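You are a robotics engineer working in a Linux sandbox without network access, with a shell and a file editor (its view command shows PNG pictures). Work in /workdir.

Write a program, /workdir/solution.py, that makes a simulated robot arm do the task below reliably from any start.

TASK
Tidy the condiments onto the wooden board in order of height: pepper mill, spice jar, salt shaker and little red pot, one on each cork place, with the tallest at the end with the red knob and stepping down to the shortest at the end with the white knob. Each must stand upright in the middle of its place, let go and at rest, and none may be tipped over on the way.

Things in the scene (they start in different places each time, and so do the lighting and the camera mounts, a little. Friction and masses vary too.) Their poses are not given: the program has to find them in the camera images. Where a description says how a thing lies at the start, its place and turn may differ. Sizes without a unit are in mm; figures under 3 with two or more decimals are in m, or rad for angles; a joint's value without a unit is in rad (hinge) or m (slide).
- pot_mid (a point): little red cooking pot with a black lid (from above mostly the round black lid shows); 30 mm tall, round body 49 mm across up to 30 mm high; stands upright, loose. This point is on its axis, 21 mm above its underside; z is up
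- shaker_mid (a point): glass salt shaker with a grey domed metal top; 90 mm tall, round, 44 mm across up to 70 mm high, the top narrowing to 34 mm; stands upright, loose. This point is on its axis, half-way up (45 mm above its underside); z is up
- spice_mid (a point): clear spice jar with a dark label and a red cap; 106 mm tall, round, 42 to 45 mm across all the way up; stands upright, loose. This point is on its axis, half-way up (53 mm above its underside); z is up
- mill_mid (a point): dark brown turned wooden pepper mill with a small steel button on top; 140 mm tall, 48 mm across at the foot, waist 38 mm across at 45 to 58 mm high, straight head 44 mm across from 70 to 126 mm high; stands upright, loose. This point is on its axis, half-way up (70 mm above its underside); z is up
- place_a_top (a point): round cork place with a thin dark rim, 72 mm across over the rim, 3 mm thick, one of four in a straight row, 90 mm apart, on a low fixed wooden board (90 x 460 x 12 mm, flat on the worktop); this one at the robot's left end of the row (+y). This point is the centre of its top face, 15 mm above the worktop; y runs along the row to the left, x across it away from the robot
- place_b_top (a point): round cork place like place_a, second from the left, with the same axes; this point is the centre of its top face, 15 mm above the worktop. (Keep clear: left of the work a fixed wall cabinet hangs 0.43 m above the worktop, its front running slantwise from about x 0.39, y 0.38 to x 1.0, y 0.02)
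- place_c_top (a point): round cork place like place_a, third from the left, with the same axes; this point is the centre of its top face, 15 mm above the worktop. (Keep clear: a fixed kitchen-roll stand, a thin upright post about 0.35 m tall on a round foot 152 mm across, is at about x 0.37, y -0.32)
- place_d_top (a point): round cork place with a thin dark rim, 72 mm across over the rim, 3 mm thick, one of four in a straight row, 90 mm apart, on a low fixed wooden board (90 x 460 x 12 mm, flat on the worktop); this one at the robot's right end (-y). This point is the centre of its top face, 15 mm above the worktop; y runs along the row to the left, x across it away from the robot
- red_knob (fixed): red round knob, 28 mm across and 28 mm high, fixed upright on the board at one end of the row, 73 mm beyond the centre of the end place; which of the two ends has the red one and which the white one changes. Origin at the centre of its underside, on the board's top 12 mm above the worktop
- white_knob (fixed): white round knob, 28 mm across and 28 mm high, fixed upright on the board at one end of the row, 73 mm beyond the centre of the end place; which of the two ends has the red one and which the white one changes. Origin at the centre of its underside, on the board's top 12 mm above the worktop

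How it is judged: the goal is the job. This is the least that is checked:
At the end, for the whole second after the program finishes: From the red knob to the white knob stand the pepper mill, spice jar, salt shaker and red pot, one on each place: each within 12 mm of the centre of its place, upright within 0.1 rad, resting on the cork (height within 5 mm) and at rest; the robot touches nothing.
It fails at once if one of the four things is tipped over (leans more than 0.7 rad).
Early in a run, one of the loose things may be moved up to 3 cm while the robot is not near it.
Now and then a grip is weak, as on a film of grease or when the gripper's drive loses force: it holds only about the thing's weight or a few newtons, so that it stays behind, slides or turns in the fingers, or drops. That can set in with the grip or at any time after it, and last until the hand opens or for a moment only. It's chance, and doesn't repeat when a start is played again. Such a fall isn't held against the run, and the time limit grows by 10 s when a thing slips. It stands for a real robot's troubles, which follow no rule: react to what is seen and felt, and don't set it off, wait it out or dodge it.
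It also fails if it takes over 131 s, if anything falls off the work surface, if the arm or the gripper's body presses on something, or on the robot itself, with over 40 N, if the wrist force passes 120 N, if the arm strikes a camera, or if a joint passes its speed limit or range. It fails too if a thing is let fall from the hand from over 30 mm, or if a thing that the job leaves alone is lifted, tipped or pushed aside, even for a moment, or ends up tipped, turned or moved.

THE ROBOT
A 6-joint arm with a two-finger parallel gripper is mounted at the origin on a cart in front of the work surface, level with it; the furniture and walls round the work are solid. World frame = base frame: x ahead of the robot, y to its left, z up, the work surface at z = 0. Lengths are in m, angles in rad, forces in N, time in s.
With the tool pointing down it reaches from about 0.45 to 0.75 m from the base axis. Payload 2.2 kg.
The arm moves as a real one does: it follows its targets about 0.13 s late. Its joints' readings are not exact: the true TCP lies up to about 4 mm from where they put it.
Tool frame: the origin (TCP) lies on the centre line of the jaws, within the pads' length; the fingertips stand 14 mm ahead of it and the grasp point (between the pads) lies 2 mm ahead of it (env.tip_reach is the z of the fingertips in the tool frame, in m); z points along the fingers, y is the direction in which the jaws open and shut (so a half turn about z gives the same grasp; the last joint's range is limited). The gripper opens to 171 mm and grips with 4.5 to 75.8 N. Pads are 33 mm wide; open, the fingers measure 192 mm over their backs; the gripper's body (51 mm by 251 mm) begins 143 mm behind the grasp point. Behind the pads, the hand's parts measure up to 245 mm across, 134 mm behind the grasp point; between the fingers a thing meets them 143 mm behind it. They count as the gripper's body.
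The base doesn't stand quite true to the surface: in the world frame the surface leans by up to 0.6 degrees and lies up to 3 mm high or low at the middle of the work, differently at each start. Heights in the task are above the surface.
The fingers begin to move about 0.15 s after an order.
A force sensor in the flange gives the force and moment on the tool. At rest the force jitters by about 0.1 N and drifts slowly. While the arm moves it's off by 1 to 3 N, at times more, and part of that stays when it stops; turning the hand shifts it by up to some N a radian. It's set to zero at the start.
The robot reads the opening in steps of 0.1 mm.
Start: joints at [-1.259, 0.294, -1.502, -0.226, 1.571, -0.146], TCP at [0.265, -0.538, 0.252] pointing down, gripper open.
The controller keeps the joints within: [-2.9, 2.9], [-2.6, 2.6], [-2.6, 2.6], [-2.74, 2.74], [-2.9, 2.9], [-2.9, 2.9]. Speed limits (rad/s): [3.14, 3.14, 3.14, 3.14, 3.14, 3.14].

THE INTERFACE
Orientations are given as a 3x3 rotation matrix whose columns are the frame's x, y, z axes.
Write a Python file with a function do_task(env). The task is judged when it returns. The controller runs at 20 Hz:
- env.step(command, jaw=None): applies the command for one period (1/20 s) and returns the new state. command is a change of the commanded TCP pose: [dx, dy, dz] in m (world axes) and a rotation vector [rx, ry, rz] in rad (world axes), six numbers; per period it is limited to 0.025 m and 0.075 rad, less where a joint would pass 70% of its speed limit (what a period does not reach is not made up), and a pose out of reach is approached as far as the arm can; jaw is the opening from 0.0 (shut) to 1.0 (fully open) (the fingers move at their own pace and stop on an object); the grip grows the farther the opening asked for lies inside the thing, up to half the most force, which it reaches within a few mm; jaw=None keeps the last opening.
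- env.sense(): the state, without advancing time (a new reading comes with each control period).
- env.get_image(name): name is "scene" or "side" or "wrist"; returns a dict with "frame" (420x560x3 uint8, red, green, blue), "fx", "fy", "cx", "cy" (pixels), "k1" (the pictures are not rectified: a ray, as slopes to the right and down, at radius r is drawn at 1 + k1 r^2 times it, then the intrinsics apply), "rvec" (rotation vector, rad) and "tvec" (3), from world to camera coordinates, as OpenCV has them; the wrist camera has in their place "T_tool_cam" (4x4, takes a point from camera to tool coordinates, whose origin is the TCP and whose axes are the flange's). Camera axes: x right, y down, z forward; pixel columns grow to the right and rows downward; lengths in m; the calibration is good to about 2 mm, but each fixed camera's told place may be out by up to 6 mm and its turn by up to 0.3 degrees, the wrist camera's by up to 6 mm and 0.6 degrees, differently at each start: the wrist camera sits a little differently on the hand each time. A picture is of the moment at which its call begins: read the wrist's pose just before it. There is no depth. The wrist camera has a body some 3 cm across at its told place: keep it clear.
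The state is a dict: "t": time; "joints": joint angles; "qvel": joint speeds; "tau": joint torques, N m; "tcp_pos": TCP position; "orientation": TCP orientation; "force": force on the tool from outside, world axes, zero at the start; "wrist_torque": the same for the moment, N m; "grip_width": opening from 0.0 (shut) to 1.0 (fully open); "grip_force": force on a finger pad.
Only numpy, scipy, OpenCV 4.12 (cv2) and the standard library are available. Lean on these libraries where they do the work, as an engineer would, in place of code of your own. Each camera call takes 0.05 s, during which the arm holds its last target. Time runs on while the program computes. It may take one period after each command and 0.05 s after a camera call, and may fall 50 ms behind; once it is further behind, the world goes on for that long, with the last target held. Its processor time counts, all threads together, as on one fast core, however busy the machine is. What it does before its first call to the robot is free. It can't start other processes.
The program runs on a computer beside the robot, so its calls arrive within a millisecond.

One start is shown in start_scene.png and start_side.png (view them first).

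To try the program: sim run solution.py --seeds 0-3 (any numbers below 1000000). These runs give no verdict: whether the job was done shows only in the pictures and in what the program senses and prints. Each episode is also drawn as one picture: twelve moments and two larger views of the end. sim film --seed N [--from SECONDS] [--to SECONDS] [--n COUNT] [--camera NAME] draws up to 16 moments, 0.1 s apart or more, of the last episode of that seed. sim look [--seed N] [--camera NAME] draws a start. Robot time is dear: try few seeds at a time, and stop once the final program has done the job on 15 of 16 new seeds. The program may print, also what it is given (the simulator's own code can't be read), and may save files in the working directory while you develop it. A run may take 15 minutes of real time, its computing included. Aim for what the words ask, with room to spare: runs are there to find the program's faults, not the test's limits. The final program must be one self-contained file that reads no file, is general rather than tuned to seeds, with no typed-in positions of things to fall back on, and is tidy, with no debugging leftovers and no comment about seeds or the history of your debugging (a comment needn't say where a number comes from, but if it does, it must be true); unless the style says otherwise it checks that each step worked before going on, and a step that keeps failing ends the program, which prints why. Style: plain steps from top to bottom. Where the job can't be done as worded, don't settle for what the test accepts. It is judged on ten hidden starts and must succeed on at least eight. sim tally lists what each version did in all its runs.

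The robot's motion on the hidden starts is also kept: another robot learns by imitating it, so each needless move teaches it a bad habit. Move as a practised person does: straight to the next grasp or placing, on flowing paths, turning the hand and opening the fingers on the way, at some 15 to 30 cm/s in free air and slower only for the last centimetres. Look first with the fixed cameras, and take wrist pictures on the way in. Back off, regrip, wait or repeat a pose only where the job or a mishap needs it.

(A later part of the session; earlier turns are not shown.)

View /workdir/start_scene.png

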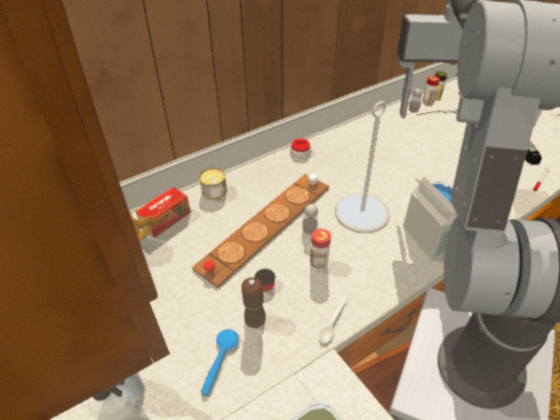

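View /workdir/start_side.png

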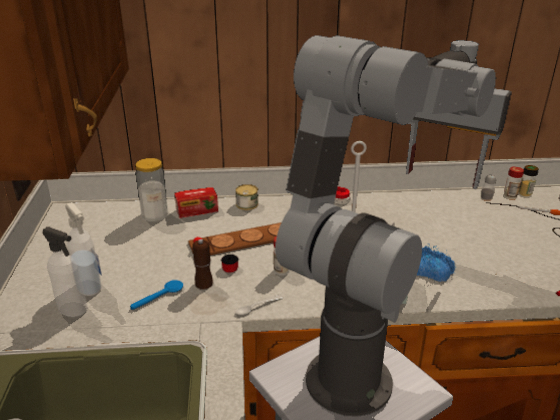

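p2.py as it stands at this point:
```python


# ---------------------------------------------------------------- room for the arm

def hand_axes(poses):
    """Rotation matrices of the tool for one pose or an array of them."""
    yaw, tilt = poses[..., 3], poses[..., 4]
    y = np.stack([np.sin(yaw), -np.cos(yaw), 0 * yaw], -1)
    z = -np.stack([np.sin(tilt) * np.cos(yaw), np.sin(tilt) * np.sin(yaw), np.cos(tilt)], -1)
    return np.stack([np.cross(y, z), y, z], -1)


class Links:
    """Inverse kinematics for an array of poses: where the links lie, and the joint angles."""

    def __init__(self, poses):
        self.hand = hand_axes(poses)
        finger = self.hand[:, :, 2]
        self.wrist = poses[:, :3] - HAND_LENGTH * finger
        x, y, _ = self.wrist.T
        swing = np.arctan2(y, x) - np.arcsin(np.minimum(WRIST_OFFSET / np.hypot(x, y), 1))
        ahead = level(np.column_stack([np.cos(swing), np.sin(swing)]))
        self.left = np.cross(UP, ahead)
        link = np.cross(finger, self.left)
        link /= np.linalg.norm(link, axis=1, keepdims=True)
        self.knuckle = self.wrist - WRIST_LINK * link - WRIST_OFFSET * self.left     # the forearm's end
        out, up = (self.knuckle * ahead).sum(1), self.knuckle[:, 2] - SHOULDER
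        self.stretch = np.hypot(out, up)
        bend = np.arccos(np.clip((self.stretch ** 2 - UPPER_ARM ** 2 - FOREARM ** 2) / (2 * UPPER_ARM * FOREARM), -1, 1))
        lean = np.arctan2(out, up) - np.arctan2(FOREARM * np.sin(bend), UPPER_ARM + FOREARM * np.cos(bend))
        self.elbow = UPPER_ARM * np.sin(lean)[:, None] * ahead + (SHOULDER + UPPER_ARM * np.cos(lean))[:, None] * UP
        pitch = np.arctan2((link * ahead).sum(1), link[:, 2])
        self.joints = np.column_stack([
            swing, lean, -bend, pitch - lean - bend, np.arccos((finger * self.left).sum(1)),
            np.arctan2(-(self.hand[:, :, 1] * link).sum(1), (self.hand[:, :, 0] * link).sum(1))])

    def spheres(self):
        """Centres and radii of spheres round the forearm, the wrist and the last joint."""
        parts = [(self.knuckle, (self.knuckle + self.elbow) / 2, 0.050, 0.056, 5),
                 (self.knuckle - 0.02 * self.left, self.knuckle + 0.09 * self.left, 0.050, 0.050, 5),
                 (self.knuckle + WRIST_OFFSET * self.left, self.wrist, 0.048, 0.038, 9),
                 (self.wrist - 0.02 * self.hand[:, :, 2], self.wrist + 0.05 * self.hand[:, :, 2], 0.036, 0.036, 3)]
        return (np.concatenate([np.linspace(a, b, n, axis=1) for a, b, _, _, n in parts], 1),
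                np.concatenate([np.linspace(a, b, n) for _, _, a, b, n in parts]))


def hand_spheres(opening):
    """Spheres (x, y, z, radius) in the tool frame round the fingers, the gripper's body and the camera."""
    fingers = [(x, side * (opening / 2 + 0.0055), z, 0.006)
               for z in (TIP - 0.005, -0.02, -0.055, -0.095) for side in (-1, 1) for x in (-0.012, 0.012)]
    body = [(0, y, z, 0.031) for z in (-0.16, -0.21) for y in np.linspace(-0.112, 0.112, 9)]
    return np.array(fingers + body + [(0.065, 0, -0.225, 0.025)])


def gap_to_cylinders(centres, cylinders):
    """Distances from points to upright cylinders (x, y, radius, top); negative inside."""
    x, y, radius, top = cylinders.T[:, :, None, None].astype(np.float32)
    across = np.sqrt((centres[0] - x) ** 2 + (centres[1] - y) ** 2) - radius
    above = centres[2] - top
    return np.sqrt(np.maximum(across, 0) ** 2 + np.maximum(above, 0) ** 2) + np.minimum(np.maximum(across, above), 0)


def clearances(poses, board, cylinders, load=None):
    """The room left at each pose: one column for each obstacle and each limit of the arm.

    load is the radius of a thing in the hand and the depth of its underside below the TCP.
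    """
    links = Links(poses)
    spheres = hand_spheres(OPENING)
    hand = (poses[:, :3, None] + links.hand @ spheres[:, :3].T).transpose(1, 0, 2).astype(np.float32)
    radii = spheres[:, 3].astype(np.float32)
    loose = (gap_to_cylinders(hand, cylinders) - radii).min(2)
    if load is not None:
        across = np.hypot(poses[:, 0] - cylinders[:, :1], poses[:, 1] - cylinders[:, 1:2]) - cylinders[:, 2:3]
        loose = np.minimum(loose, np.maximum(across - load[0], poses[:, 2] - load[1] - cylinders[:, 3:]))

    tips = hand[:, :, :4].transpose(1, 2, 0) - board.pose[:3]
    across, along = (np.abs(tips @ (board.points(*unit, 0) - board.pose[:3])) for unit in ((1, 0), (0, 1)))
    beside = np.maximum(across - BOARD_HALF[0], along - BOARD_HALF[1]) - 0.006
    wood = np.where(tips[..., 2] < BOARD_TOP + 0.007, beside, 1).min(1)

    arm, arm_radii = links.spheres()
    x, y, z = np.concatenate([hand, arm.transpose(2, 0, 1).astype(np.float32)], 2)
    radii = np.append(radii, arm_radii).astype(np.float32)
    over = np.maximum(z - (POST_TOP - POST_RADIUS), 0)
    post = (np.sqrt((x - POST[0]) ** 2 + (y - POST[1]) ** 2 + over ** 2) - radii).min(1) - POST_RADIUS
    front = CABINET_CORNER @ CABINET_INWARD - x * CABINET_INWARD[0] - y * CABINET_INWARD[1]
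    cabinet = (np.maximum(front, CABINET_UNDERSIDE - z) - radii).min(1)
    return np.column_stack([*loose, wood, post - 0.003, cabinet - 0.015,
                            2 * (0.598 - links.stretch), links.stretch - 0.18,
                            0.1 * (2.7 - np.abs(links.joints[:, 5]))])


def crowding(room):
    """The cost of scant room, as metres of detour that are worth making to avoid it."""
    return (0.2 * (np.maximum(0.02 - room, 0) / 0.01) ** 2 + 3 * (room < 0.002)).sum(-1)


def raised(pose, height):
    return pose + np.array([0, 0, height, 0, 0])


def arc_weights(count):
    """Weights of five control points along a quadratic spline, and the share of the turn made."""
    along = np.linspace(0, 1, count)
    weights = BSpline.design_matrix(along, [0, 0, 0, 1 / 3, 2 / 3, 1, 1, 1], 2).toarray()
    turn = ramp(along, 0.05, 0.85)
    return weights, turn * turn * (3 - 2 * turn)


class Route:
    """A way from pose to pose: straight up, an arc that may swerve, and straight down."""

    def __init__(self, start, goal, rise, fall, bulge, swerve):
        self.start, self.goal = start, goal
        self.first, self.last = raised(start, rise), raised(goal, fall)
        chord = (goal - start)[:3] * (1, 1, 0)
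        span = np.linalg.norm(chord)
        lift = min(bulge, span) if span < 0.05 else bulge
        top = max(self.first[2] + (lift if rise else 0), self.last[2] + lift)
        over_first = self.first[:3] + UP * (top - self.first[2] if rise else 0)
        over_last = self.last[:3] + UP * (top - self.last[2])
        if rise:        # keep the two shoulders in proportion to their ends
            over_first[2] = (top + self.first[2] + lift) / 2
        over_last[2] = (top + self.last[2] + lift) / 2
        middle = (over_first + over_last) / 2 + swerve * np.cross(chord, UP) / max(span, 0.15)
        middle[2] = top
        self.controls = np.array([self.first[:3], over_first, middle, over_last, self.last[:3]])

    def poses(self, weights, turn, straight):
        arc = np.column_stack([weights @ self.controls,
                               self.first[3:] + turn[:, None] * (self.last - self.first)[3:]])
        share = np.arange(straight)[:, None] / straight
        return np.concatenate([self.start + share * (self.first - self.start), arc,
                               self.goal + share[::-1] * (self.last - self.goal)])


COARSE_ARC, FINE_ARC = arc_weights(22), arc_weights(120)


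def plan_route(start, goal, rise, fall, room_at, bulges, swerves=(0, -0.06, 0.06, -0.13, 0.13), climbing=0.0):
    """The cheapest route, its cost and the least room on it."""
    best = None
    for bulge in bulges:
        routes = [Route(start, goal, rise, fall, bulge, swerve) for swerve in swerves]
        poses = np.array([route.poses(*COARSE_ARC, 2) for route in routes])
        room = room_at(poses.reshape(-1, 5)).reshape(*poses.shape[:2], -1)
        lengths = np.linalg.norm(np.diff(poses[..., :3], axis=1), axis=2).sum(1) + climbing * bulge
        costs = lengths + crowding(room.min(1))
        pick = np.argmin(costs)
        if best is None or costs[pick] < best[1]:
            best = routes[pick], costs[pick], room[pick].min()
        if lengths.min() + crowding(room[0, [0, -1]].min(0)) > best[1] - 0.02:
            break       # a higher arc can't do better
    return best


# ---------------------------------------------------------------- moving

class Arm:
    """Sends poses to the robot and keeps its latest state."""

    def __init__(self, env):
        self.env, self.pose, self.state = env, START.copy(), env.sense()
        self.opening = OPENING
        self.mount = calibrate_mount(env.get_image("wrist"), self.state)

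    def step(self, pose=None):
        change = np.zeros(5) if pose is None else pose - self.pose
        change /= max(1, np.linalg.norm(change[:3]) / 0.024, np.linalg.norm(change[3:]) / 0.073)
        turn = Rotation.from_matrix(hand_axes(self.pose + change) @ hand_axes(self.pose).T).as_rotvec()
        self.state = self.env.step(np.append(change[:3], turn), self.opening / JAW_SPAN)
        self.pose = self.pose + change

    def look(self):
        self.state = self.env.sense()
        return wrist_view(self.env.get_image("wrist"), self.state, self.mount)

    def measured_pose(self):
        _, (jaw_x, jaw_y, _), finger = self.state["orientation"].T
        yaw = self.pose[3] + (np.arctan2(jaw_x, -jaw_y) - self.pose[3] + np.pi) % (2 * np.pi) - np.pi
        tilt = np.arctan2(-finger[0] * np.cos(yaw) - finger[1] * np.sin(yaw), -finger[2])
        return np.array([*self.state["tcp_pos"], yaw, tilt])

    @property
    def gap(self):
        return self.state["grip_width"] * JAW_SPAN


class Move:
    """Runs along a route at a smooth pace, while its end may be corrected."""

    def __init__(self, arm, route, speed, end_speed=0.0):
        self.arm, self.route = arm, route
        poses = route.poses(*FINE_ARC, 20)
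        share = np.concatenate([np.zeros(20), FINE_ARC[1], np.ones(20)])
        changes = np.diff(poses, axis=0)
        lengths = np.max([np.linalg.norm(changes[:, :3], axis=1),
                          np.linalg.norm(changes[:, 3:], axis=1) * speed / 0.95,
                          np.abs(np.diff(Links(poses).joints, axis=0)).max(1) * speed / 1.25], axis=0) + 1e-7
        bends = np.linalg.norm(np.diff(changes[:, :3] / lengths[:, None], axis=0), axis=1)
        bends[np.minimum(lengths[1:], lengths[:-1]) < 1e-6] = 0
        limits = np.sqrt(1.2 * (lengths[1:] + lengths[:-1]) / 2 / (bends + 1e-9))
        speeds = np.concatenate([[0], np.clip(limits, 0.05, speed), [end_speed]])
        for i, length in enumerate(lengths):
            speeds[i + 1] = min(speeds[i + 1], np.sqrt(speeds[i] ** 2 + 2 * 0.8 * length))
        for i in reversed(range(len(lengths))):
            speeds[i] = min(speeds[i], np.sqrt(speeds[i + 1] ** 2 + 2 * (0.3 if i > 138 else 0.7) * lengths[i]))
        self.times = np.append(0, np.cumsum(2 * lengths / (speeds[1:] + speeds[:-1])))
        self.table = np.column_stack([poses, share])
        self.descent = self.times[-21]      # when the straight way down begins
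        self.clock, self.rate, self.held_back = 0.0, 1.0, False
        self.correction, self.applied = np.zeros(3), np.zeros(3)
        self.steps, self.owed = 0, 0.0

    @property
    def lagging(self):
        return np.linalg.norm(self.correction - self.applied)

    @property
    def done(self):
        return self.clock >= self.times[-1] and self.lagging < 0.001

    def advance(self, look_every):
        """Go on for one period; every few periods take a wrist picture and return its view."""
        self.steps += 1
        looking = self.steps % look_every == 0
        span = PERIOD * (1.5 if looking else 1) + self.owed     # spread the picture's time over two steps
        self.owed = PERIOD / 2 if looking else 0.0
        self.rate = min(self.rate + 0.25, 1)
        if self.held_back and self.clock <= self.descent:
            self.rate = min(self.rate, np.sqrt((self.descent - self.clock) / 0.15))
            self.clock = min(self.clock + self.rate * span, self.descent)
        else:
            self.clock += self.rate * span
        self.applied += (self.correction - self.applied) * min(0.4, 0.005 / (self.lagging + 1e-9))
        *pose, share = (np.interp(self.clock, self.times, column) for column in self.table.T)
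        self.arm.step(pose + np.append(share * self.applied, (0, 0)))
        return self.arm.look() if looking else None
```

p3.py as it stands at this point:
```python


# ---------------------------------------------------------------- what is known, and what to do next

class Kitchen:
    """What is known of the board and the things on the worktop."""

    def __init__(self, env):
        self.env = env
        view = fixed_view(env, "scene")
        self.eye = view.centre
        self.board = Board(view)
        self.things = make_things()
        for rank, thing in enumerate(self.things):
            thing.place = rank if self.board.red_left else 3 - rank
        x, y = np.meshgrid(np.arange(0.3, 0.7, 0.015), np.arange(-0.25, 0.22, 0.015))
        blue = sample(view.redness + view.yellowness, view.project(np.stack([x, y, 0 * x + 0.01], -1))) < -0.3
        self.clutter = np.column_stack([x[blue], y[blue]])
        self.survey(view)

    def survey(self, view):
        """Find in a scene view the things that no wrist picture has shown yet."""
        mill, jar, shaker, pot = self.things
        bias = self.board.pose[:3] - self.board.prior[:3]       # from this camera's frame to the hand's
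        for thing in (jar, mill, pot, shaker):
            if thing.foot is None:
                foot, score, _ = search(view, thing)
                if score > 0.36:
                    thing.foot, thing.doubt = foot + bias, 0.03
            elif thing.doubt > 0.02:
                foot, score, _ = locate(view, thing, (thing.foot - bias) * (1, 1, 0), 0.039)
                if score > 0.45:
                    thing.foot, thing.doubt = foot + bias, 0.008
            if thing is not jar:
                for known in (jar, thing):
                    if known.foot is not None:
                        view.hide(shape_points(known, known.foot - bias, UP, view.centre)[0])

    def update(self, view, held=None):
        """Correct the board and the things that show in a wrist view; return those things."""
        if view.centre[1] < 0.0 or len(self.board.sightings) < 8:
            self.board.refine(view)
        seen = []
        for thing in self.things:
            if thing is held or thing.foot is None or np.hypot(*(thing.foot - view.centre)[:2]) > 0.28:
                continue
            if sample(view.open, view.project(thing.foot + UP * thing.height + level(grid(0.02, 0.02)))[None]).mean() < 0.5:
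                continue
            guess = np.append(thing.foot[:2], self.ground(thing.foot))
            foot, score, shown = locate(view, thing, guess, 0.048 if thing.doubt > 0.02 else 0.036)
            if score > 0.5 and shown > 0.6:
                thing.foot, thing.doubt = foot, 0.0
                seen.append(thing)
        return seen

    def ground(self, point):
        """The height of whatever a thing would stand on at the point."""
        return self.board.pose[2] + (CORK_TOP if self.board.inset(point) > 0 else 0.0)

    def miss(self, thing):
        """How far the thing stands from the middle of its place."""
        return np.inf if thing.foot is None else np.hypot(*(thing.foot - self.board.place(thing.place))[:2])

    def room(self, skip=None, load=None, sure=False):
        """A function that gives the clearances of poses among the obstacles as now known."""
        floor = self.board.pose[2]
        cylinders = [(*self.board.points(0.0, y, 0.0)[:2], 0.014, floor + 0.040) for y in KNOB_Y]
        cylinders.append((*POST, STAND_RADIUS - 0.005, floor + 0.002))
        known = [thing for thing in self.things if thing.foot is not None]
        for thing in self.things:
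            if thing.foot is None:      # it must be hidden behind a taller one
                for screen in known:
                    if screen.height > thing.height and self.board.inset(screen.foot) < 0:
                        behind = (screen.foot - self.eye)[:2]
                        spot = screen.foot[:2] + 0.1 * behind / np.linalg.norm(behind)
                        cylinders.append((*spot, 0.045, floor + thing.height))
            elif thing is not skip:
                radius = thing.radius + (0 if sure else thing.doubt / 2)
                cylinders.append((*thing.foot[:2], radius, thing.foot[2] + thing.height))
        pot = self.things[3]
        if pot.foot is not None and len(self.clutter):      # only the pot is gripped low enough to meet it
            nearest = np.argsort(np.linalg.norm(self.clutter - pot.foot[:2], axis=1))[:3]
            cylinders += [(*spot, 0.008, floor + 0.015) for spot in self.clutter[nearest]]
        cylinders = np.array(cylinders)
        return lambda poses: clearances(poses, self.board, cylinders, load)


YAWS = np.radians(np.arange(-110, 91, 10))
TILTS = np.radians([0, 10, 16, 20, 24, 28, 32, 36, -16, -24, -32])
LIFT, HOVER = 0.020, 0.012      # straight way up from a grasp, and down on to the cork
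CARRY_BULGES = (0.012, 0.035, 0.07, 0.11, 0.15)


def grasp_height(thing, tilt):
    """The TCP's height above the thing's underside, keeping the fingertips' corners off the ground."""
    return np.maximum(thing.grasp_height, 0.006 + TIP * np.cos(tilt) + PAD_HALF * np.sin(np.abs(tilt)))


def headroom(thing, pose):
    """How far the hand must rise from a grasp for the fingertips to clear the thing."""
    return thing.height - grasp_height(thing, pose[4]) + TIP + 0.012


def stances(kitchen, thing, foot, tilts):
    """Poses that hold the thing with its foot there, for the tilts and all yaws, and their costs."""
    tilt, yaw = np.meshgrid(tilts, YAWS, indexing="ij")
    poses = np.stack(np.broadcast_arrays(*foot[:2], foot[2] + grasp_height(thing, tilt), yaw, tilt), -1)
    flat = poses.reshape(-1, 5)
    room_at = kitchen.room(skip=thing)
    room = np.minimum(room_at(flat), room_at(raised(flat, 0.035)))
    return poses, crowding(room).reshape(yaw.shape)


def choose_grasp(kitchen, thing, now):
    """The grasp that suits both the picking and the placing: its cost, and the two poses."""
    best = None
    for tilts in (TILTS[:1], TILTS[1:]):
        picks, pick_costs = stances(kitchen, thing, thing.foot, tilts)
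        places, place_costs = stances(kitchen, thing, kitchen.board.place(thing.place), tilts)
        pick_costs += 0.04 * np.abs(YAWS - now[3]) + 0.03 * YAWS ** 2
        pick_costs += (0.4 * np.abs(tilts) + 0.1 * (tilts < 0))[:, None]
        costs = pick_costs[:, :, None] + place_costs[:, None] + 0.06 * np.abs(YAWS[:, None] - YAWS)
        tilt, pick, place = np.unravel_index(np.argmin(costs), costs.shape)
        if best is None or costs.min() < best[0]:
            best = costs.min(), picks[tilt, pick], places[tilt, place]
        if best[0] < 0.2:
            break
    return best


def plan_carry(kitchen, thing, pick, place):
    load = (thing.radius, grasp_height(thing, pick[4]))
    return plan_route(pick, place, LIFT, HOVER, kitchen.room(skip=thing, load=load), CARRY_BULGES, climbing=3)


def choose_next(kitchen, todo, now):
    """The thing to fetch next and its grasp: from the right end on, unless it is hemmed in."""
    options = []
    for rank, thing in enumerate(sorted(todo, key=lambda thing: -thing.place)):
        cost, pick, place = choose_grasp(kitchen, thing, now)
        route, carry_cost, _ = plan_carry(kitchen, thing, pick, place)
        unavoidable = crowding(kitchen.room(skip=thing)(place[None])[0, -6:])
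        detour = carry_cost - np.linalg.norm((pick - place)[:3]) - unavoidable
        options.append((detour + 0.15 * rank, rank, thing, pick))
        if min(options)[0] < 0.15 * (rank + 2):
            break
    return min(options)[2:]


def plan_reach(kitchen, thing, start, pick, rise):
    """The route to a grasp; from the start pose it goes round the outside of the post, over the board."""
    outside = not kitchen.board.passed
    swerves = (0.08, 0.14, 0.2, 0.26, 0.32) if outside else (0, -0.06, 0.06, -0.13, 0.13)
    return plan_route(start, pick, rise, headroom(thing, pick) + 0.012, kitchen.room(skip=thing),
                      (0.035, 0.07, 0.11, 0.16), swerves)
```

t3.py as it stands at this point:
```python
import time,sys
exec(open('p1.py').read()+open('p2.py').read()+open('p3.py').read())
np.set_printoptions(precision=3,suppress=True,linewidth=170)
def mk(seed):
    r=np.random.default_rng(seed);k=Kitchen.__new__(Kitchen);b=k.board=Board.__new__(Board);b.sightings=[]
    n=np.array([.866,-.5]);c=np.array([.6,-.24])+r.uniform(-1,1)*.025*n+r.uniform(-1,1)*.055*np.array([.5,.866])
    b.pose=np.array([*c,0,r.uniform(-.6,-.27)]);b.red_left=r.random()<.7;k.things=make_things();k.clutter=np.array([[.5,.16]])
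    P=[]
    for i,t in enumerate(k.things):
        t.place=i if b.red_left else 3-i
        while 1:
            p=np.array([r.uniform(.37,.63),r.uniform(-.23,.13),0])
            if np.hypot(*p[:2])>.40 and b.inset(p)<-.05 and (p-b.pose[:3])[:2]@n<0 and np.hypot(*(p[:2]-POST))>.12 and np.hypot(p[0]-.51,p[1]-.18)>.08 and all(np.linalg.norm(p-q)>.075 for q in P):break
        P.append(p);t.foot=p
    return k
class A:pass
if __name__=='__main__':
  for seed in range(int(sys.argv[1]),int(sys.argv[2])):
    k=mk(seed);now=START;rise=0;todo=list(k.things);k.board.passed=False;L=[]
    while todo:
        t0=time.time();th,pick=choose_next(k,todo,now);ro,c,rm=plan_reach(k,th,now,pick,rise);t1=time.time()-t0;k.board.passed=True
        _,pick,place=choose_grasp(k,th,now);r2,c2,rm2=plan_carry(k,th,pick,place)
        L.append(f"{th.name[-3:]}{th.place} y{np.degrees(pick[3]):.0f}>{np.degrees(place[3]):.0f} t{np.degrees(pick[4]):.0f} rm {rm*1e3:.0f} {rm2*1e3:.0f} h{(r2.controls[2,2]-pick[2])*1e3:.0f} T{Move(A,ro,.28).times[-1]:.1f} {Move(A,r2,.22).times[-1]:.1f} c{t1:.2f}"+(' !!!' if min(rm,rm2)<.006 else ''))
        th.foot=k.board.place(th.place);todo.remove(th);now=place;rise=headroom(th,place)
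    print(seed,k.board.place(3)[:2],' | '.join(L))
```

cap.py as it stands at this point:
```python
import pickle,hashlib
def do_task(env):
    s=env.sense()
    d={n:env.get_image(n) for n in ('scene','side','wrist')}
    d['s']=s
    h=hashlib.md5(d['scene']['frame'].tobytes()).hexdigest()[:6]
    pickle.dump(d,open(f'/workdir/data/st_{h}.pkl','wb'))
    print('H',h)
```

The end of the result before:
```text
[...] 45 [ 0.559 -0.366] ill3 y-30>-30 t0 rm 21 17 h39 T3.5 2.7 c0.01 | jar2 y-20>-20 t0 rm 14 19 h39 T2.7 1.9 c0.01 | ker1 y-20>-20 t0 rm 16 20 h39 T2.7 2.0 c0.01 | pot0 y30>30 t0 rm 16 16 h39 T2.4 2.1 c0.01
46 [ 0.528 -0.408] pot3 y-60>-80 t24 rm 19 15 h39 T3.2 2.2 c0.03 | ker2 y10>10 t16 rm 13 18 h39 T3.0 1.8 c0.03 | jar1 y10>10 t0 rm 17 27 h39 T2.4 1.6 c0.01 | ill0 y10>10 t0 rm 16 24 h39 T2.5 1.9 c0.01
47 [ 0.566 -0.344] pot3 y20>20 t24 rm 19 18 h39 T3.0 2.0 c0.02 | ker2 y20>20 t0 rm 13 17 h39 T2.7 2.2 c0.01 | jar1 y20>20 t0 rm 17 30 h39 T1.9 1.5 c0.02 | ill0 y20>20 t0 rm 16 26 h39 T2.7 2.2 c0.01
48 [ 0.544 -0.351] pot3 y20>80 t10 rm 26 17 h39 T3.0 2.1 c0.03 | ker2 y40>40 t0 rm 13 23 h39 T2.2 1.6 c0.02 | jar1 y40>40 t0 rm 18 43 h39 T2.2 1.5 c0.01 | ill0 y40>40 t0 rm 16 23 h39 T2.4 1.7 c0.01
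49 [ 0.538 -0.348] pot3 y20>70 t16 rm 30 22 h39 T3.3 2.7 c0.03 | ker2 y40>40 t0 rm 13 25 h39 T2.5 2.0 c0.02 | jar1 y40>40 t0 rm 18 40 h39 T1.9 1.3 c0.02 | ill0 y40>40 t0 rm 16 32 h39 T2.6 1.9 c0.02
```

```bash
cd /workdir; python3 - <<'E'
s=open('p2.py').read()
a=s.index('def arc_weights');b=s.index('# ---------------------------------------------------------------- moving')
s=s[:a]+'''def smoothstep(share):
    return share * share * (3 - 2 * share)


ARC_WEIGHTS = {count: BSpline.design_matrix(np.linspace(0, 1, count), [0, 0, 0, 1 / 3, 2 / 3, 1, 1, 1], 2).toarray()
               for count in (24, 120)}
TURNINGS = ((0.05, 0.85), (0.0, 0.5), (0.5, 1.0))      # the parts of an arc over which the hand may turn


class Route:
    """A way from pose to pose: straight up, an arc that may swerve, and straight down."""

    def __init__(self, start, goal, rise, fall, bulge, swerve=0.0, turning=TURNINGS[0]):
        self.start, self.goal, self.turning = start, goal, turning
        self.first, self.last = raised(start, rise), raised(goal, fall)
        chord = (goal - start)[:3] * (1, 1, 0)
        span = np.linalg.norm(chord)
        bulge *= min(span / 0.08, 1)
        leaving = bulge if rise else 0.0
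        top = max(self.first[2] + leaving, self.last[2] + bulge)
        self.controls = np.linspace(self.first[:3], self.last[:3], 3)[[0, 0, 1, 2, 2]]
        self.controls[1:4, 2] = (top + self.first[2] + leaving) / 2, top, (top + self.last[2] + bulge) / 2
        self.controls[2] += swerve * np.cross(UP, chord) / max(span, 0.15)
        self.cost = self.room = None

    def poses(self, count, straight):
        turned = smoothstep(ramp(np.linspace(0, 1, count), *self.turning))
        arc = np.column_stack([ARC_WEIGHTS[count] @ self.controls,
                               self.first[3:] + turned[:, None] * (self.last - self.first)[3:]])
        share = np.arange(straight)[:, None] / straight
        return np.concatenate([self.start + share * (self.first - self.start), arc,
                               self.goal + share[::-1] * (self.last - self.goal)])


def plan_route(start, goal, rise, fall, room_at, bulges, swerves=(0, -0.06, 0.06, -0.13, 0.13), climbing=0.0):
    """The cheapest route, with its cost and the least room on it; a swerve is to the left."""
    best = None
    for bulge, turning in itertools.product(bulges, TURNINGS):
        routes = [Route(start, goal, rise, fall, bulge, swerve, turning) for swerve in swerves]
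        poses = np.array([route.poses(24, 2) for route in routes])
        room = room_at(poses.reshape(-1, 5)).reshape(*poses.shape[:2], -1)
        lengths = np.linalg.norm(np.diff(poses[..., :3], axis=1), axis=2).sum(1) + climbing * bulge
        costs = lengths + crowding(room.min(1)) + 0.03 * (turning != TURNINGS[0])
        pick = np.argmin(costs)
        if best is None or costs[pick] < best.cost:
            best = routes[pick]
            best.cost, best.room = costs[pick], room[pick].min()
        if lengths.min() + crowding(room[0, [0, -1]].min(0)) > best.cost - 0.05:
            break       # no later one can do much better
    return best


'''+s[b:]
s=s.replace('''    def __init__(self, arm, route, speed, end_speed=0.0):
        self.arm, self.route = arm, route
        poses = route.poses(*FINE_ARC, 20)
        share = np.concatenate([np.zeros(20), FINE_ARC[1], np.ones(20)])
''','''    def __init__(self, arm, route, speed, rise_speed=0.2, end_speed=0.0):
        self.arm = arm
        poses = route.poses(120, 20)
        share = smoothstep(ramp(np.arange(len(poses)), 20, 110))     # of a correction, at each pose
''')
s=s.replace('''        for i, length in enumerate(lengths):
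''','''        if route.first[2] > route.start[2]:
            speeds[:21] = np.minimum(speeds[:21], rise_speed)
        for i, length in enumerate(lengths):
''')
s=s.replace('''        self.descent = self.times[-21]      # when the straight way down begins
''','''        self.ascent, self.descent = self.times[20], self.times[-21]     # when the arc begins and ends
''')
s=s.replace("        self.steps, self.owed = 0, 0.0\n","        self.unwatched, self.owed = 0, 0.0\n")
s=s.replace('''        self.steps += 1
        looking = self.steps % look_every == 0
''','''        looking = self.unwatched + 1 >= look_every
        self.unwatched = 0 if looking else self.unwatched + 1
''')
open('p2.py','w').write(s)
s=open('p3.py').read()
s=s.replace("def room(self, skip=None, load=None, sure=False):","def room(self, skip=None, load=None, target=None):").replace("(0 if sure else thing.doubt / 2)","(0 if thing is target else thing.doubt / 2)")
a=s.index('def choose_next')
s=s[:a]+'''def plan_reach(kitchen, thing, start, pick):
    """The route to a grasp; from the start pose it goes round the outside of the post, over the board."""
    between = [other for other in kitchen.things
               if other.foot is not None and np.hypot(*(other.foot - start[:3])[:2]) < 0.04]
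    rise = max([0.0] + [other.foot[2] + other.height + HEADROOM - start[2] for other in between])
    fall = thing.foot[2] + thing.height + HEADROOM + 0.012 - pick[2]
    swerves = (-0.08, -0.14, -0.2, -0.26, -0.32) if start[1] < -0.5 else (0, -0.06, 0.06, -0.13, 0.13)
    return plan_route(start, pick, rise, fall, kitchen.room(target=thing), (0.035, 0.07, 0.11, 0.16), swerves)


def choose_next(kitchen, todo, now):
    """The thing to fetch next and the route to it: from the right end on, unless it is hemmed in."""
    options = []
    for rank, thing in enumerate(sorted(todo, key=lambda thing: -thing.place)):
        _, pick, place = choose_grasp(kitchen, thing, now)
        reach, carry = plan_reach(kitchen, thing, now, pick), plan_carry(kitchen, thing, pick, place)
        unavoidable = crowding(kitchen.room(skip=thing)(place[None])[0, -5:])
        detour = carry.cost - np.linalg.norm((pick - place)[:3]) - unavoidable
        if min(reach.room, carry.room) > 0:
            options.append((detour + crowding(np.array([reach.room + 0.008])) + 0.2 * rank, rank, thing, reach))
        if options and min(options)[0] < 0.2 * (rank + 2):
            break
    if not options:
        raise Failure("there is no clear way to fetch the " + " or the ".join(thing.name for thing in todo))
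    return min(options)[2:]
'''
a=s.index('def headroom');b=s.index('def stances');s=s[:a]+s[b:]
s=s.replace("LIFT, HOVER = 0.020, 0.012      # straight way up from a grasp, and down on to the cork\n","LIFT, HOVER = 0.022, 0.008      # straight way up from a grasp, and down towards the cork\nHEADROOM = TIP + 0.012          # the TCP's height above a thing's top when the fingers are clear of it\n")
open('p3.py','w').write(s)
t=open('t3.py').read()
a=t.index("if __name__")
t=t[:a]+'''if __name__=='__main__':
  for seed in range(int(sys.argv[1]),int(sys.argv[2])):
    k=mk(seed);now=START;todo=list(k.things);L=[];bad=0
    try:
     while todo:
        t0=time.time();th,ro=choose_next(k,todo,now);t1=time.time()-t0
        _,pick,place=choose_grasp(k,th,now);r2=plan_carry(k,th,pick,place);bad|=min(ro.room,r2.room)<.007 or t1>.3
        L.append(f"{th.name[-3:]}{th.place} y{np.degrees(pick[3]):.0f}>{np.degrees(place[3]):.0f} t{np.degrees(pick[4]):.0f} rm {ro.room*1e3:.0f} {r2.room*1e3:.0f} h{(r2.controls[2,2]-pick[2])*1e3:.0f} T{Move(A,ro,.28).times[-1]:.1f} {Move(A,r2,.22).times[-1]:.1f} c{t1:.2f}")
        th.foot=k.board.place(th.place);todo.remove(th);now=place
    except Failure as e: L.append(str(e));bad=1
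    if bad or seed<4:print(seed,k.board.place(3)[:2],' | '.join(L))
'''
open('t3.py','w').write(t)
E
sed -i 's/swerves = (-0.08, -0.14, -0.2, -0.26, -0.32)/swerves = (-0.08, -0.14, -0.2, -0.26, -0.32)/' p3.py
OMP_NUM_THREADS=1 python3 t3.py 0 300
cat > p4.py <<'E'


# ---------------------------------------------------------------- the steps

TOLERANCE = 0.007       # a thing seen farther than this from the middle of its place is moved again
ATTEMPTS = 5            # for each thing


def heading(pose):
    return np.array([np.cos(pose[3]), np.sin(pose[3]), 0.0])


def run(arm, route, speed=0.15):
    move = Move(arm, route, speed)
    while not move.done:
        move.advance(look_every=np.inf)


def reach_for(arm, kitchen, thing, route):
    """Bring the open fingers round the thing, looking on the way.  False if it has to be planned anew."""
    move = Move(arm, route, speed=0.28)
    planned, sightings, waited = thing.foot.copy(), 0, 0
    move.held_back = True
    while not move.done:
        near = -0.25 < move.descent - move.clock < 0.7
        view = move.advance(look_every=3 if near else 6)
        if view is not None and thing in kitchen.update(view) and np.hypot(*(thing.foot - arm.pose[:3])[:2]) < 0.08:
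            sightings += 1
        move.correction = thing.foot - planned
        if move.held_back and sightings and move.lagging < 0.008 and near:
            grasp = route.goal + np.append(move.correction, (0, 0))
            if kitchen.room(skip=thing)(np.array([grasp, raised(grasp, 0.03)])).min() > 0.003:
                move.held_back = False
        if move.held_back and move.clock >= move.descent:
            waited += 1
            if waited > 9:
                if not sightings:
                    print(f"the {thing.name} is not where it was thought to be")
                    thing.foot = None
                return False
    return True


class Grip:
    """Watches how a gripped thing sits in the fingers."""

    def __init__(self, arm, thing):
        self.arm, self.thing = arm, thing
        self.depth = arm.state["tcp_pos"][2] - thing.foot[2]        # of its underside below the TCP
        self.gap, self.force = arm.gap, arm.state["grip_force"]
        self.seat, self.score = self.find(arm.look())
        self.seat_now = self.seat

    def find(self, view):
        """The thing's shift from the middle of the pads, across them and upwards, and the match's score."""
        foot = self.arm.state["tcp_pos"] - UP * self.depth
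        offsets = grid(0.024, 0.0015) - (0, 0.012)
        axes = np.array([heading(self.arm.measured_pose()), UP])
        scores = Matcher(view, self.thing, foot, 0.036).scores(offsets @ axes)[0]
        weights = np.maximum(scores - 0.93 * scores.max(), 0) + 1e-12
        return weights @ offsets / weights.sum(), scores.max()

    @property
    def empty(self):
        return self.arm.gap < 0.025

    def slipping(self, view):
        if view is not None:
            self.seat_now, score = self.find(view)
            if abs(self.seat_now[0] - self.seat[0]) > 0.004 or self.seat_now[1] < self.seat[1] - 0.007:
                return True
        return self.arm.gap < self.gap - 0.003 or self.arm.state["grip_force"] < 0.4 * self.force


def close_on(arm, thing):
    """Close the fingers; True if they stop at the thing's width."""
    arm.opening = thing.width - 0.016
    for _ in range(24):
        before = arm.gap
        arm.step()
        if abs(arm.gap - before) < 0.0004 and arm.gap < thing.width + 0.008:
            break
    return abs(arm.gap - thing.width) < 0.008 and arm.state["grip_force"] > 1


def carry(arm, kitchen, thing, grip):
    """Carry the thing to just above its place.  False if it slips on the way."""
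    pick = arm.pose
    places, costs = stances(kitchen, thing, kitchen.board.place(thing.place), pick[4:])
    place = places[0, np.argmin(costs[0] + 0.06 * np.abs(YAWS - pick[3]))]
    offset = UP * (grip.depth + 0.006) - np.clip(grip.seat[0], -0.008, 0.008) * heading(place)
    place[:3] = kitchen.board.place(thing.place) + offset
    route = plan_carry(kitchen, thing, pick, place)
    if route.room < 0:
        print(f"no clear way for the {thing.name} from this grasp")
        return False
    move = Move(arm, route, speed=0.22, rise_speed=0.07, end_speed=0.025)
    while not move.done:
        view = move.advance(look_every=2 if move.clock < move.ascent + 0.2 else 3)
        if grip.slipping(view):
            print(f"the {thing.name} slipped")
            arm.step(arm.measured_pose())
            return False
        if view is not None and move.clock < move.descent:
            kitchen.update(view, held=thing)
            move.correction = kitchen.board.place(thing.place) + offset - place[:3]
    return True


def set_down(arm, lowest):
    """Lower the hand until the support is felt, but not below a height."""
    forces = [arm.state["force"][2]]
    while arm.pose[2] > lowest:
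        fast = arm.pose[2] - lowest > 0.018
        arm.step(raised(arm.pose, -0.003 if fast else -0.0011))
        forces.append(arm.state["force"][2])
        if forces[-1] - np.median(forces[-8:]) > 3.5:
            arm.step(raised(arm.pose, arm.state["tcp_pos"][2] - arm.pose[2]))
            return True
    return False


def let_go(arm, kitchen, thing):
    """Open the fingers, and see where the thing and the others stand."""
    arm.opening = OPENING
    arm.step()
    thing.foot, thing.doubt = np.append(arm.pose[:2], kitchen.ground(arm.pose)), 0.004
    if any(other.foot is None or other.doubt > 0.02 for other in kitchen.things):
        kitchen.survey(fixed_view(arm.env, "scene"))
    for _ in range(20):
        if arm.gap > thing.width + 0.012:
            return thing in kitchen.update(arm.look())
        arm.step()
    raise Failure("the fingers don't open")


def rescue(arm, kitchen, thing, grip):
    """After a slip, stand what is still in the fingers on the nearest flat spot."""
    if not grip.empty:
        set_down(arm, kitchen.ground(arm.pose) + grip.depth - 0.004)


def withdraw(arm, kitchen, thing):
    """Lift the open fingers clear of the thing, looking on the way."""
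    height = thing.foot[2] + thing.height + HEADROOM + 0.01 - arm.pose[2]
    if height > 0:
        move = Move(arm, Route(arm.pose, raised(arm.pose, height), height, 0.0, 0.0), speed=0.2)
        while not move.done:
            view = move.advance(look_every=4)
            if view is not None:
                kitchen.update(view)


def tidy_up(env):
    arm = Arm(env)
    kitchen = Kitchen(env)
    attempts = dict.fromkeys(kitchen.things, 0)
    while True:
        todo = [thing for thing in kitchen.things if kitchen.miss(thing) > TOLERANCE]
        if not todo:
            return
        if all(thing.foot is None for thing in todo):
            kitchen.survey(fixed_view(env, "scene"))
        known = [thing for thing in todo if thing.foot is not None]
        if not known:
            raise Failure(f"the {todo[0].name} is not to be seen")
        thing, route = choose_next(kitchen, known, arm.pose)
        attempts[thing] += 1
        if attempts[thing] > ATTEMPTS:
            raise Failure(f"the {thing.name} is still not in its place after {ATTEMPTS} attempts")

        if not reach_for(arm, kitchen, thing, route):
            continue
        if close_on(arm, thing):
            grip = Grip(arm, thing)
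            if carry(arm, kitchen, thing, grip):
                set_down(arm, kitchen.board.place(thing.place)[2] + grip.depth - 0.009)
            else:
                rescue(arm, kitchen, thing, grip)
        else:
            print(f"the fingers missed the {thing.name}")
        seen = let_go(arm, kitchen, thing)
        if not seen or all(kitchen.miss(other) <= TOLERANCE for other in kitchen.things):
            withdraw(arm, kitchen, thing)


def do_task(env):
    try:
        tidy_up(env)
    except Failure as reason:
        print("stopped:", reason)
    else:
        print("all four things stand on their places")
E
cat > tail.py <<'E'


# ======== development recorder (not part of the solution)
import pickle as _pk, hashlib as _hl, time as _tm
np.set_printoptions(precision=4,suppress=True,linewidth=170)
_LOG=[];_IM=[];_EV=[];_E=[None]
class _Env:
    def __init__(s,e): s.e=e;s.tip_reach=e.tip_reach;s.last=None
    def step(s,c,j=None):
        r=s.e.step(c,j);_LOG.append(dict(r,cmd=np.array(c),jaw=j));s.last=r;return r
    def sense(s): s.last=s.e.sense();return s.last
    def get_image(s,n):
        r=s.e.get_image(n);_IM.append((n,s.last,r));return r
def _ev(*a,show=True):
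    t=_E[0].last['t'];m=f'{t:.2f} '+' '.join(str(x) for x in a);_EV.append(m)
    if show:print(m)
def _wrap(name,fmt,show=True,cls=None):
    f=getattr(cls,name) if cls else globals()[name]
    def g(*a,**k):
        r=f(*a,**k);_ev(name,fmt(r,*a,**k),show=show);return r
    setattr(cls,name,g) if cls else globals().__setitem__(name,g)
_wrap('choose_next',lambda r,*a:f'{r[0].name}>{r[0].place} {r[1].goal} room {r[1].room:.3f}')
_wrap('plan_carry',lambda r,*a:f'{r.goal} room {r.room:.3f} h {r.controls[2,2]-r.start[2]:.3f}',False)
_wrap('reach_for',lambda r,arm,k,t,ro:f'{r} corr {(arm.pose-ro.goal)[:3]*1e3}',False)
_wrap('close_on',lambda r,arm,t:f'{r} gap {arm.gap*1e3:.1f} F {arm.state["grip_force"]:.1f} err {(arm.measured_pose()-arm.pose)[:3]*1e3}',False)
_wrap('find',lambda r,g,v:f'{r[0]*1e3} {r[1]:.2f} F {g.arm.state["grip_force"]:.1f} gap {g.arm.gap*1e3:.1f} z {g.arm.state["tcp_pos"][2]-g.depth:.4f}',False,Grip)
_wrap('locate',lambda r,v,t,g,*a,**k:f'{t.name} {r[0]} d {(r[0]-g)[:2]*1e3} {r[1]:.2f} {r[2]:.2f}',False)
_wrap('set_down',lambda r,arm,lo,*a:f'{r} above lowest {(arm.state["tcp_pos"][2]-lo)*1e3:.1f}',False)
_wrap('let_go',lambda r,arm,k,t,*a:f'{t.name} {r} miss {k.miss(t)*1e3:.1f} board {k.board.pose}')
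_do=do_task
def do_task(env):
    e=_E[0]=_Env(env)
    try:_do(e)
    finally:
        for n in('scene','wrist'):e.sense();e.get_image(n)
        h=_hl.md5(_IM[0][2]['frame'].tobytes()).hexdigest()[:6];print('H',h)
        _pk.dump((_LOG,_IM,_EV),open(f'/workdir/data/st_{h}.pkl','wb'))
E
cat > go.sh <<'E'
#!/bin/bash
cd /workdir; cat p1.py p2.py p3.py p4.py > solution.py; cat solution.py tail.py > dev.py
sim run dev.py --seeds $1 > o.txt; cat o.txt
python3 - <<'P'
import re,os,pickle
for s,h in re.findall(r'seed (\d+): (?:(?!\nseed).)*?H (\w{6})',open('o.txt').read(),re.S):
    os.rename(f'data/st_{h}.pkl',f'data/r{s}.pkl');open(f'data/r{s}.txt','w').write('\n'.join(pickle.load(open(f'data/r{s}.pkl','rb'))[2])+'\n')
P
E
chmod +x go.sh
```

```text
0 [ 0.519 -0.378] pot3 y-60>-80 t28 rm 12 18 h35 T3.1 2.2 c0.06 | ker2 y-40>-40 t0 rm 12 12 h35 T2.5 1.9 c0.01 | jar1 y10>10 t0 rm 12 24 h35 T2.6 1.9 c0.01 | ill0 y10>10 t0 rm 14 20 h35 T2.6 1.9 c0.02
1 [ 0.554 -0.312] ill3 y-40>-40 t0 rm 14 18 h35 T3.0 1.9 c0.01 | jar2 y-30>-30 t0 rm 14 18 h35 T2.5 1.6 c0.01 | ker1 y-30>-30 t0 rm 16 20 h35 T2.6 2.0 c0.01 | pot0 y10>10 t0 rm 14 18 h35 T2.2 1.3 c0.01
2 [ 0.535 -0.381] pot3 y-20>-70 t24 rm 13 17 h35 T3.5 2.7 c0.02 | ker2 y-30>-30 t0 rm 13 17 h35 T3.1 2.2 c0.02 | jar1 y20>20 t0 rm 16 26 h35 T2.4 1.6 c0.01 | ill0 y20>20 t0 rm 14 18 h35 T2.4 1.5 c0.01
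3 [ 0.523 -0.382] pot3 y-60>-70 t24 rm 13 16 h58 T3.7 3.0 c0.03 | ker2 y-20>-20 t0 rm 13 21 h35 T2.6 2.2 c0.02 | jar1 y-20>-20 t0 rm 16 22 h35 T2.0 1.1 c0.01 | ill0 y-20>-20 t10 rm 13 18 h35 T2.3 1.7 c0.02
35 [ 0.552 -0.369] ill3 y-40>-40 t0 rm 14 15 h35 T3.7 2.9 c0.07 | jar2 y-40>-50 t0 rm 5 20 h35 T3.1 2.4 c0.07 | ker1 y-50>-50 t0 rm 16 21 h35 T2.1 1.4 c0.02 | pot0 y-70>-70 t0 rm 14 20 h35 T2.0 1.7 c0.02
56 [ 0.546 -0.422] ill3 y-40>-40 t10 rm 13 35 h35 T2.8 2.0 c0.02 | ker1 y-40>-40 t0 rm 13 25 h35 T3.2 2.1 c0.07 | pot0 y-40>-60 t0 rm 14 16 h35 T2.3 2.0 c0.09 | jar2 y-20>-20 t10 rm 4 17 h93 T2.8 3.2 c0.07
60 [ 0.492 -0.393] ill3 y-40>-40 t0 rm 14 17 h35 T3.3 2.4 c0.01 | ker1 y-40>-40 t0 rm 14 34 h35 T2.6 1.5 c0.06 | pot0 y10>10 t0 rm 14 20 h35 T2.4 1.8 c0.09 | jar2 y10>10 t0 rm 3 25 h35 T2.6 3.0 c0.04
61 [ 0.56  -0.336] jar2 y-40>-40 t0 rm 16 16 h58 T3.5 2.2 c0.08 | ker1 y-20>-20 t0 rm 16 20 h35 T2.3 1.5 c0.09 | pot0 y20>20 t0 rm 14 17 h35 T2.3 1.7 c0.08 | there is no clear way to fetch the pepper mill
67 [ 0.519 -0.396] pot3 y-80>-70 t24 rm 13 18 h58 T3.6 3.1 c0.04 | jar1 y-20>-20 t0 rm 13 15 h35 T2.6 1.7 c0.07 | ill0 y-20>-20 t0 rm 14 19 h35 T2.1 1.3 c0.06 | ker2 y-20>-20 t16 rm 14 6 h35 T2.7 2.8 c0.04
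80 [ 0.509 -0.404] pot3 y-70>-110 t-32 rm 2 12 h35 T3.5 1.7 c0.12 | jar1 y-40>-40 t0 rm 12 30 h35 T2.9 2.2 c0.12 | ill0 y-30>-30 t0 rm 14 19 h35 T2.1 1.4 c0.14 | ker2 y-30>-30 t16 rm 14 9 h35 T2.5 1.9 c0.07
93 [ 0.565 -0.37 ] pot3 y-30>-80 t24 rm 13 15 h35 T3.7 3.3 c0.05 | ker2 y-10>-10 t10 rm 13 20 h35 T2.7 1.7 c0.04 | jar1 y-10>-10 t10 rm 15 19 h35 T2.7 2.2 c0.04 | there is no clear way to fetch the pepper mill
111 [ 0.51  -0.385] ker2 y-60>-60 t0 rm 18 24 h35 T3.5 2.3 c0.13 | jar1 y-40>-40 t0 rm 16 20 h35 T2.2 1.6 c0.11 | pot3 y-80>-80 t28 rm 12 16 h173 T2.6 3.7 c0.16 | there is no clear way to fetch the pepper mill
126 [ 0.529 -0.299] ill3 y-50>-50 t0 rm 14 16 h35 T3.1 1.9 c0.06 | ker1 y-40>-40 t10 rm 14 23 h35 T2.6 1.8 c0.07 | jar2 y-30>-30 t0 rm 3 15 h35 T2.4 2.5 c0.06 | pot0 y10>10 t10 rm 13 18 h35 T2.5 2.0 c0.03
127 [ 0.5   -0.375] ill3 y-40>-40 t0 rm 14 20 h58 T3.2 2.4 c0.02 | jar2 y-30>-30 t0 rm 6 19 h35 T3.1 2.4 c0.05 | ker1 y10>10 t0 rm 16 23 h35 T2.3 1.5 c0.01 | pot0 y20>20 t0 rm 14 23 h35 T2.0 1.2 c0.01
132 [ 0.554 -0.329] jar2 y-40>-40 t0 rm 16 26 h58 T3.8 2.5 c0.08 | ker1 y-20>-20 t0 rm 16 20 h35 T2.3 1.4 c0.11 | pot0 y20>30 t0 rm 14 24 h35 T2.2 1.5 c0.11 | ill3 y30>30 t0 rm 4 12 h35 T2.2 3.0 c0.09
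165 [ 0.557 -0.359] ill3 y-40>-40 t0 rm 14 19 h58 T3.8 3.0 c0.04 | ker1 y-40>-40 t0 rm 14 50 h35 T2.7 1.5 c0.05 | pot0 y-40>-70 t0 rm 14 19 h35 T1.9 1.4 c0.07 | jar2 y-60>-60 t0 rm 3 20 h93 T2.4 2.9 c0.06
173 [ 0.516 -0.347] pot3 y-60>-70 t0 rm 14 13 h58 T3.5 2.5 c0.02 | ker2 y-30>-30 t0 rm 13 21 h35 T2.3 1.5 c0.01 | jar1 y-30>-30 t0 rm 3 23 h35 T2.8 2.1 c0.05 | ill0 y-30>-30 t0 rm 14 19 h35 T2.3 1.7 c0.01
177 [ 0.536 -0.382] pot3 y-60>-70 t24 rm 13 15 h35 T3.3 2.5 c0.02 | ker2 y-20>-20 t16 rm 13 21 h35 T2.4 1.9 c0.02 | jar1 y-20>-20 t10 rm 15 22 h35 T2.6 2.0 c0.02 | there is no clear way to fetch the pepper mill
206 [ 0.573 -0.39 ] pot3 y-10>-80 t24 rm 13 18 h93 T3.3 3.3 c0.06 | ker2 y-40>-40 t16 rm 13 20 h35 T2.6 2.1 c0.02 | jar1 y-40>-40 t0 rm 16 20 h35 T2.5 1.4 c0.01 | ill0 y-20>-20 t0 rm 1 19 h35 T2.5 1.8 c0.05
272 [ 0.539 -0.377] ker2 y20>20 t0 rm 18 14 h35 T3.1 1.8 c0.06 | jar1 y20>20 t0 rm 14 28 h35 T2.5 1.7 c0.11 | ill0 y20>20 t0 rm 14 26 h35 T2.8 2.1 c0.11 | pot3 y10>70 t24 rm 1 10 h58 T2.5 3.3 c0.08
287 [ 0.551 -0.34 ] jar2 y-40>-40 t0 rm 16 19 h35 T3.2 2.0 c0.09 | ker1 y-40>-40 t0 rm 16 19 h35 T2.4 1.8 c0.14 | pot0 y10>10 t0 rm 14 20 h35 T2.4 1.3 c0.08 | ill3 y10>10 t0 rm 7 19 h35 T2.4 2.8 c0.04
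```

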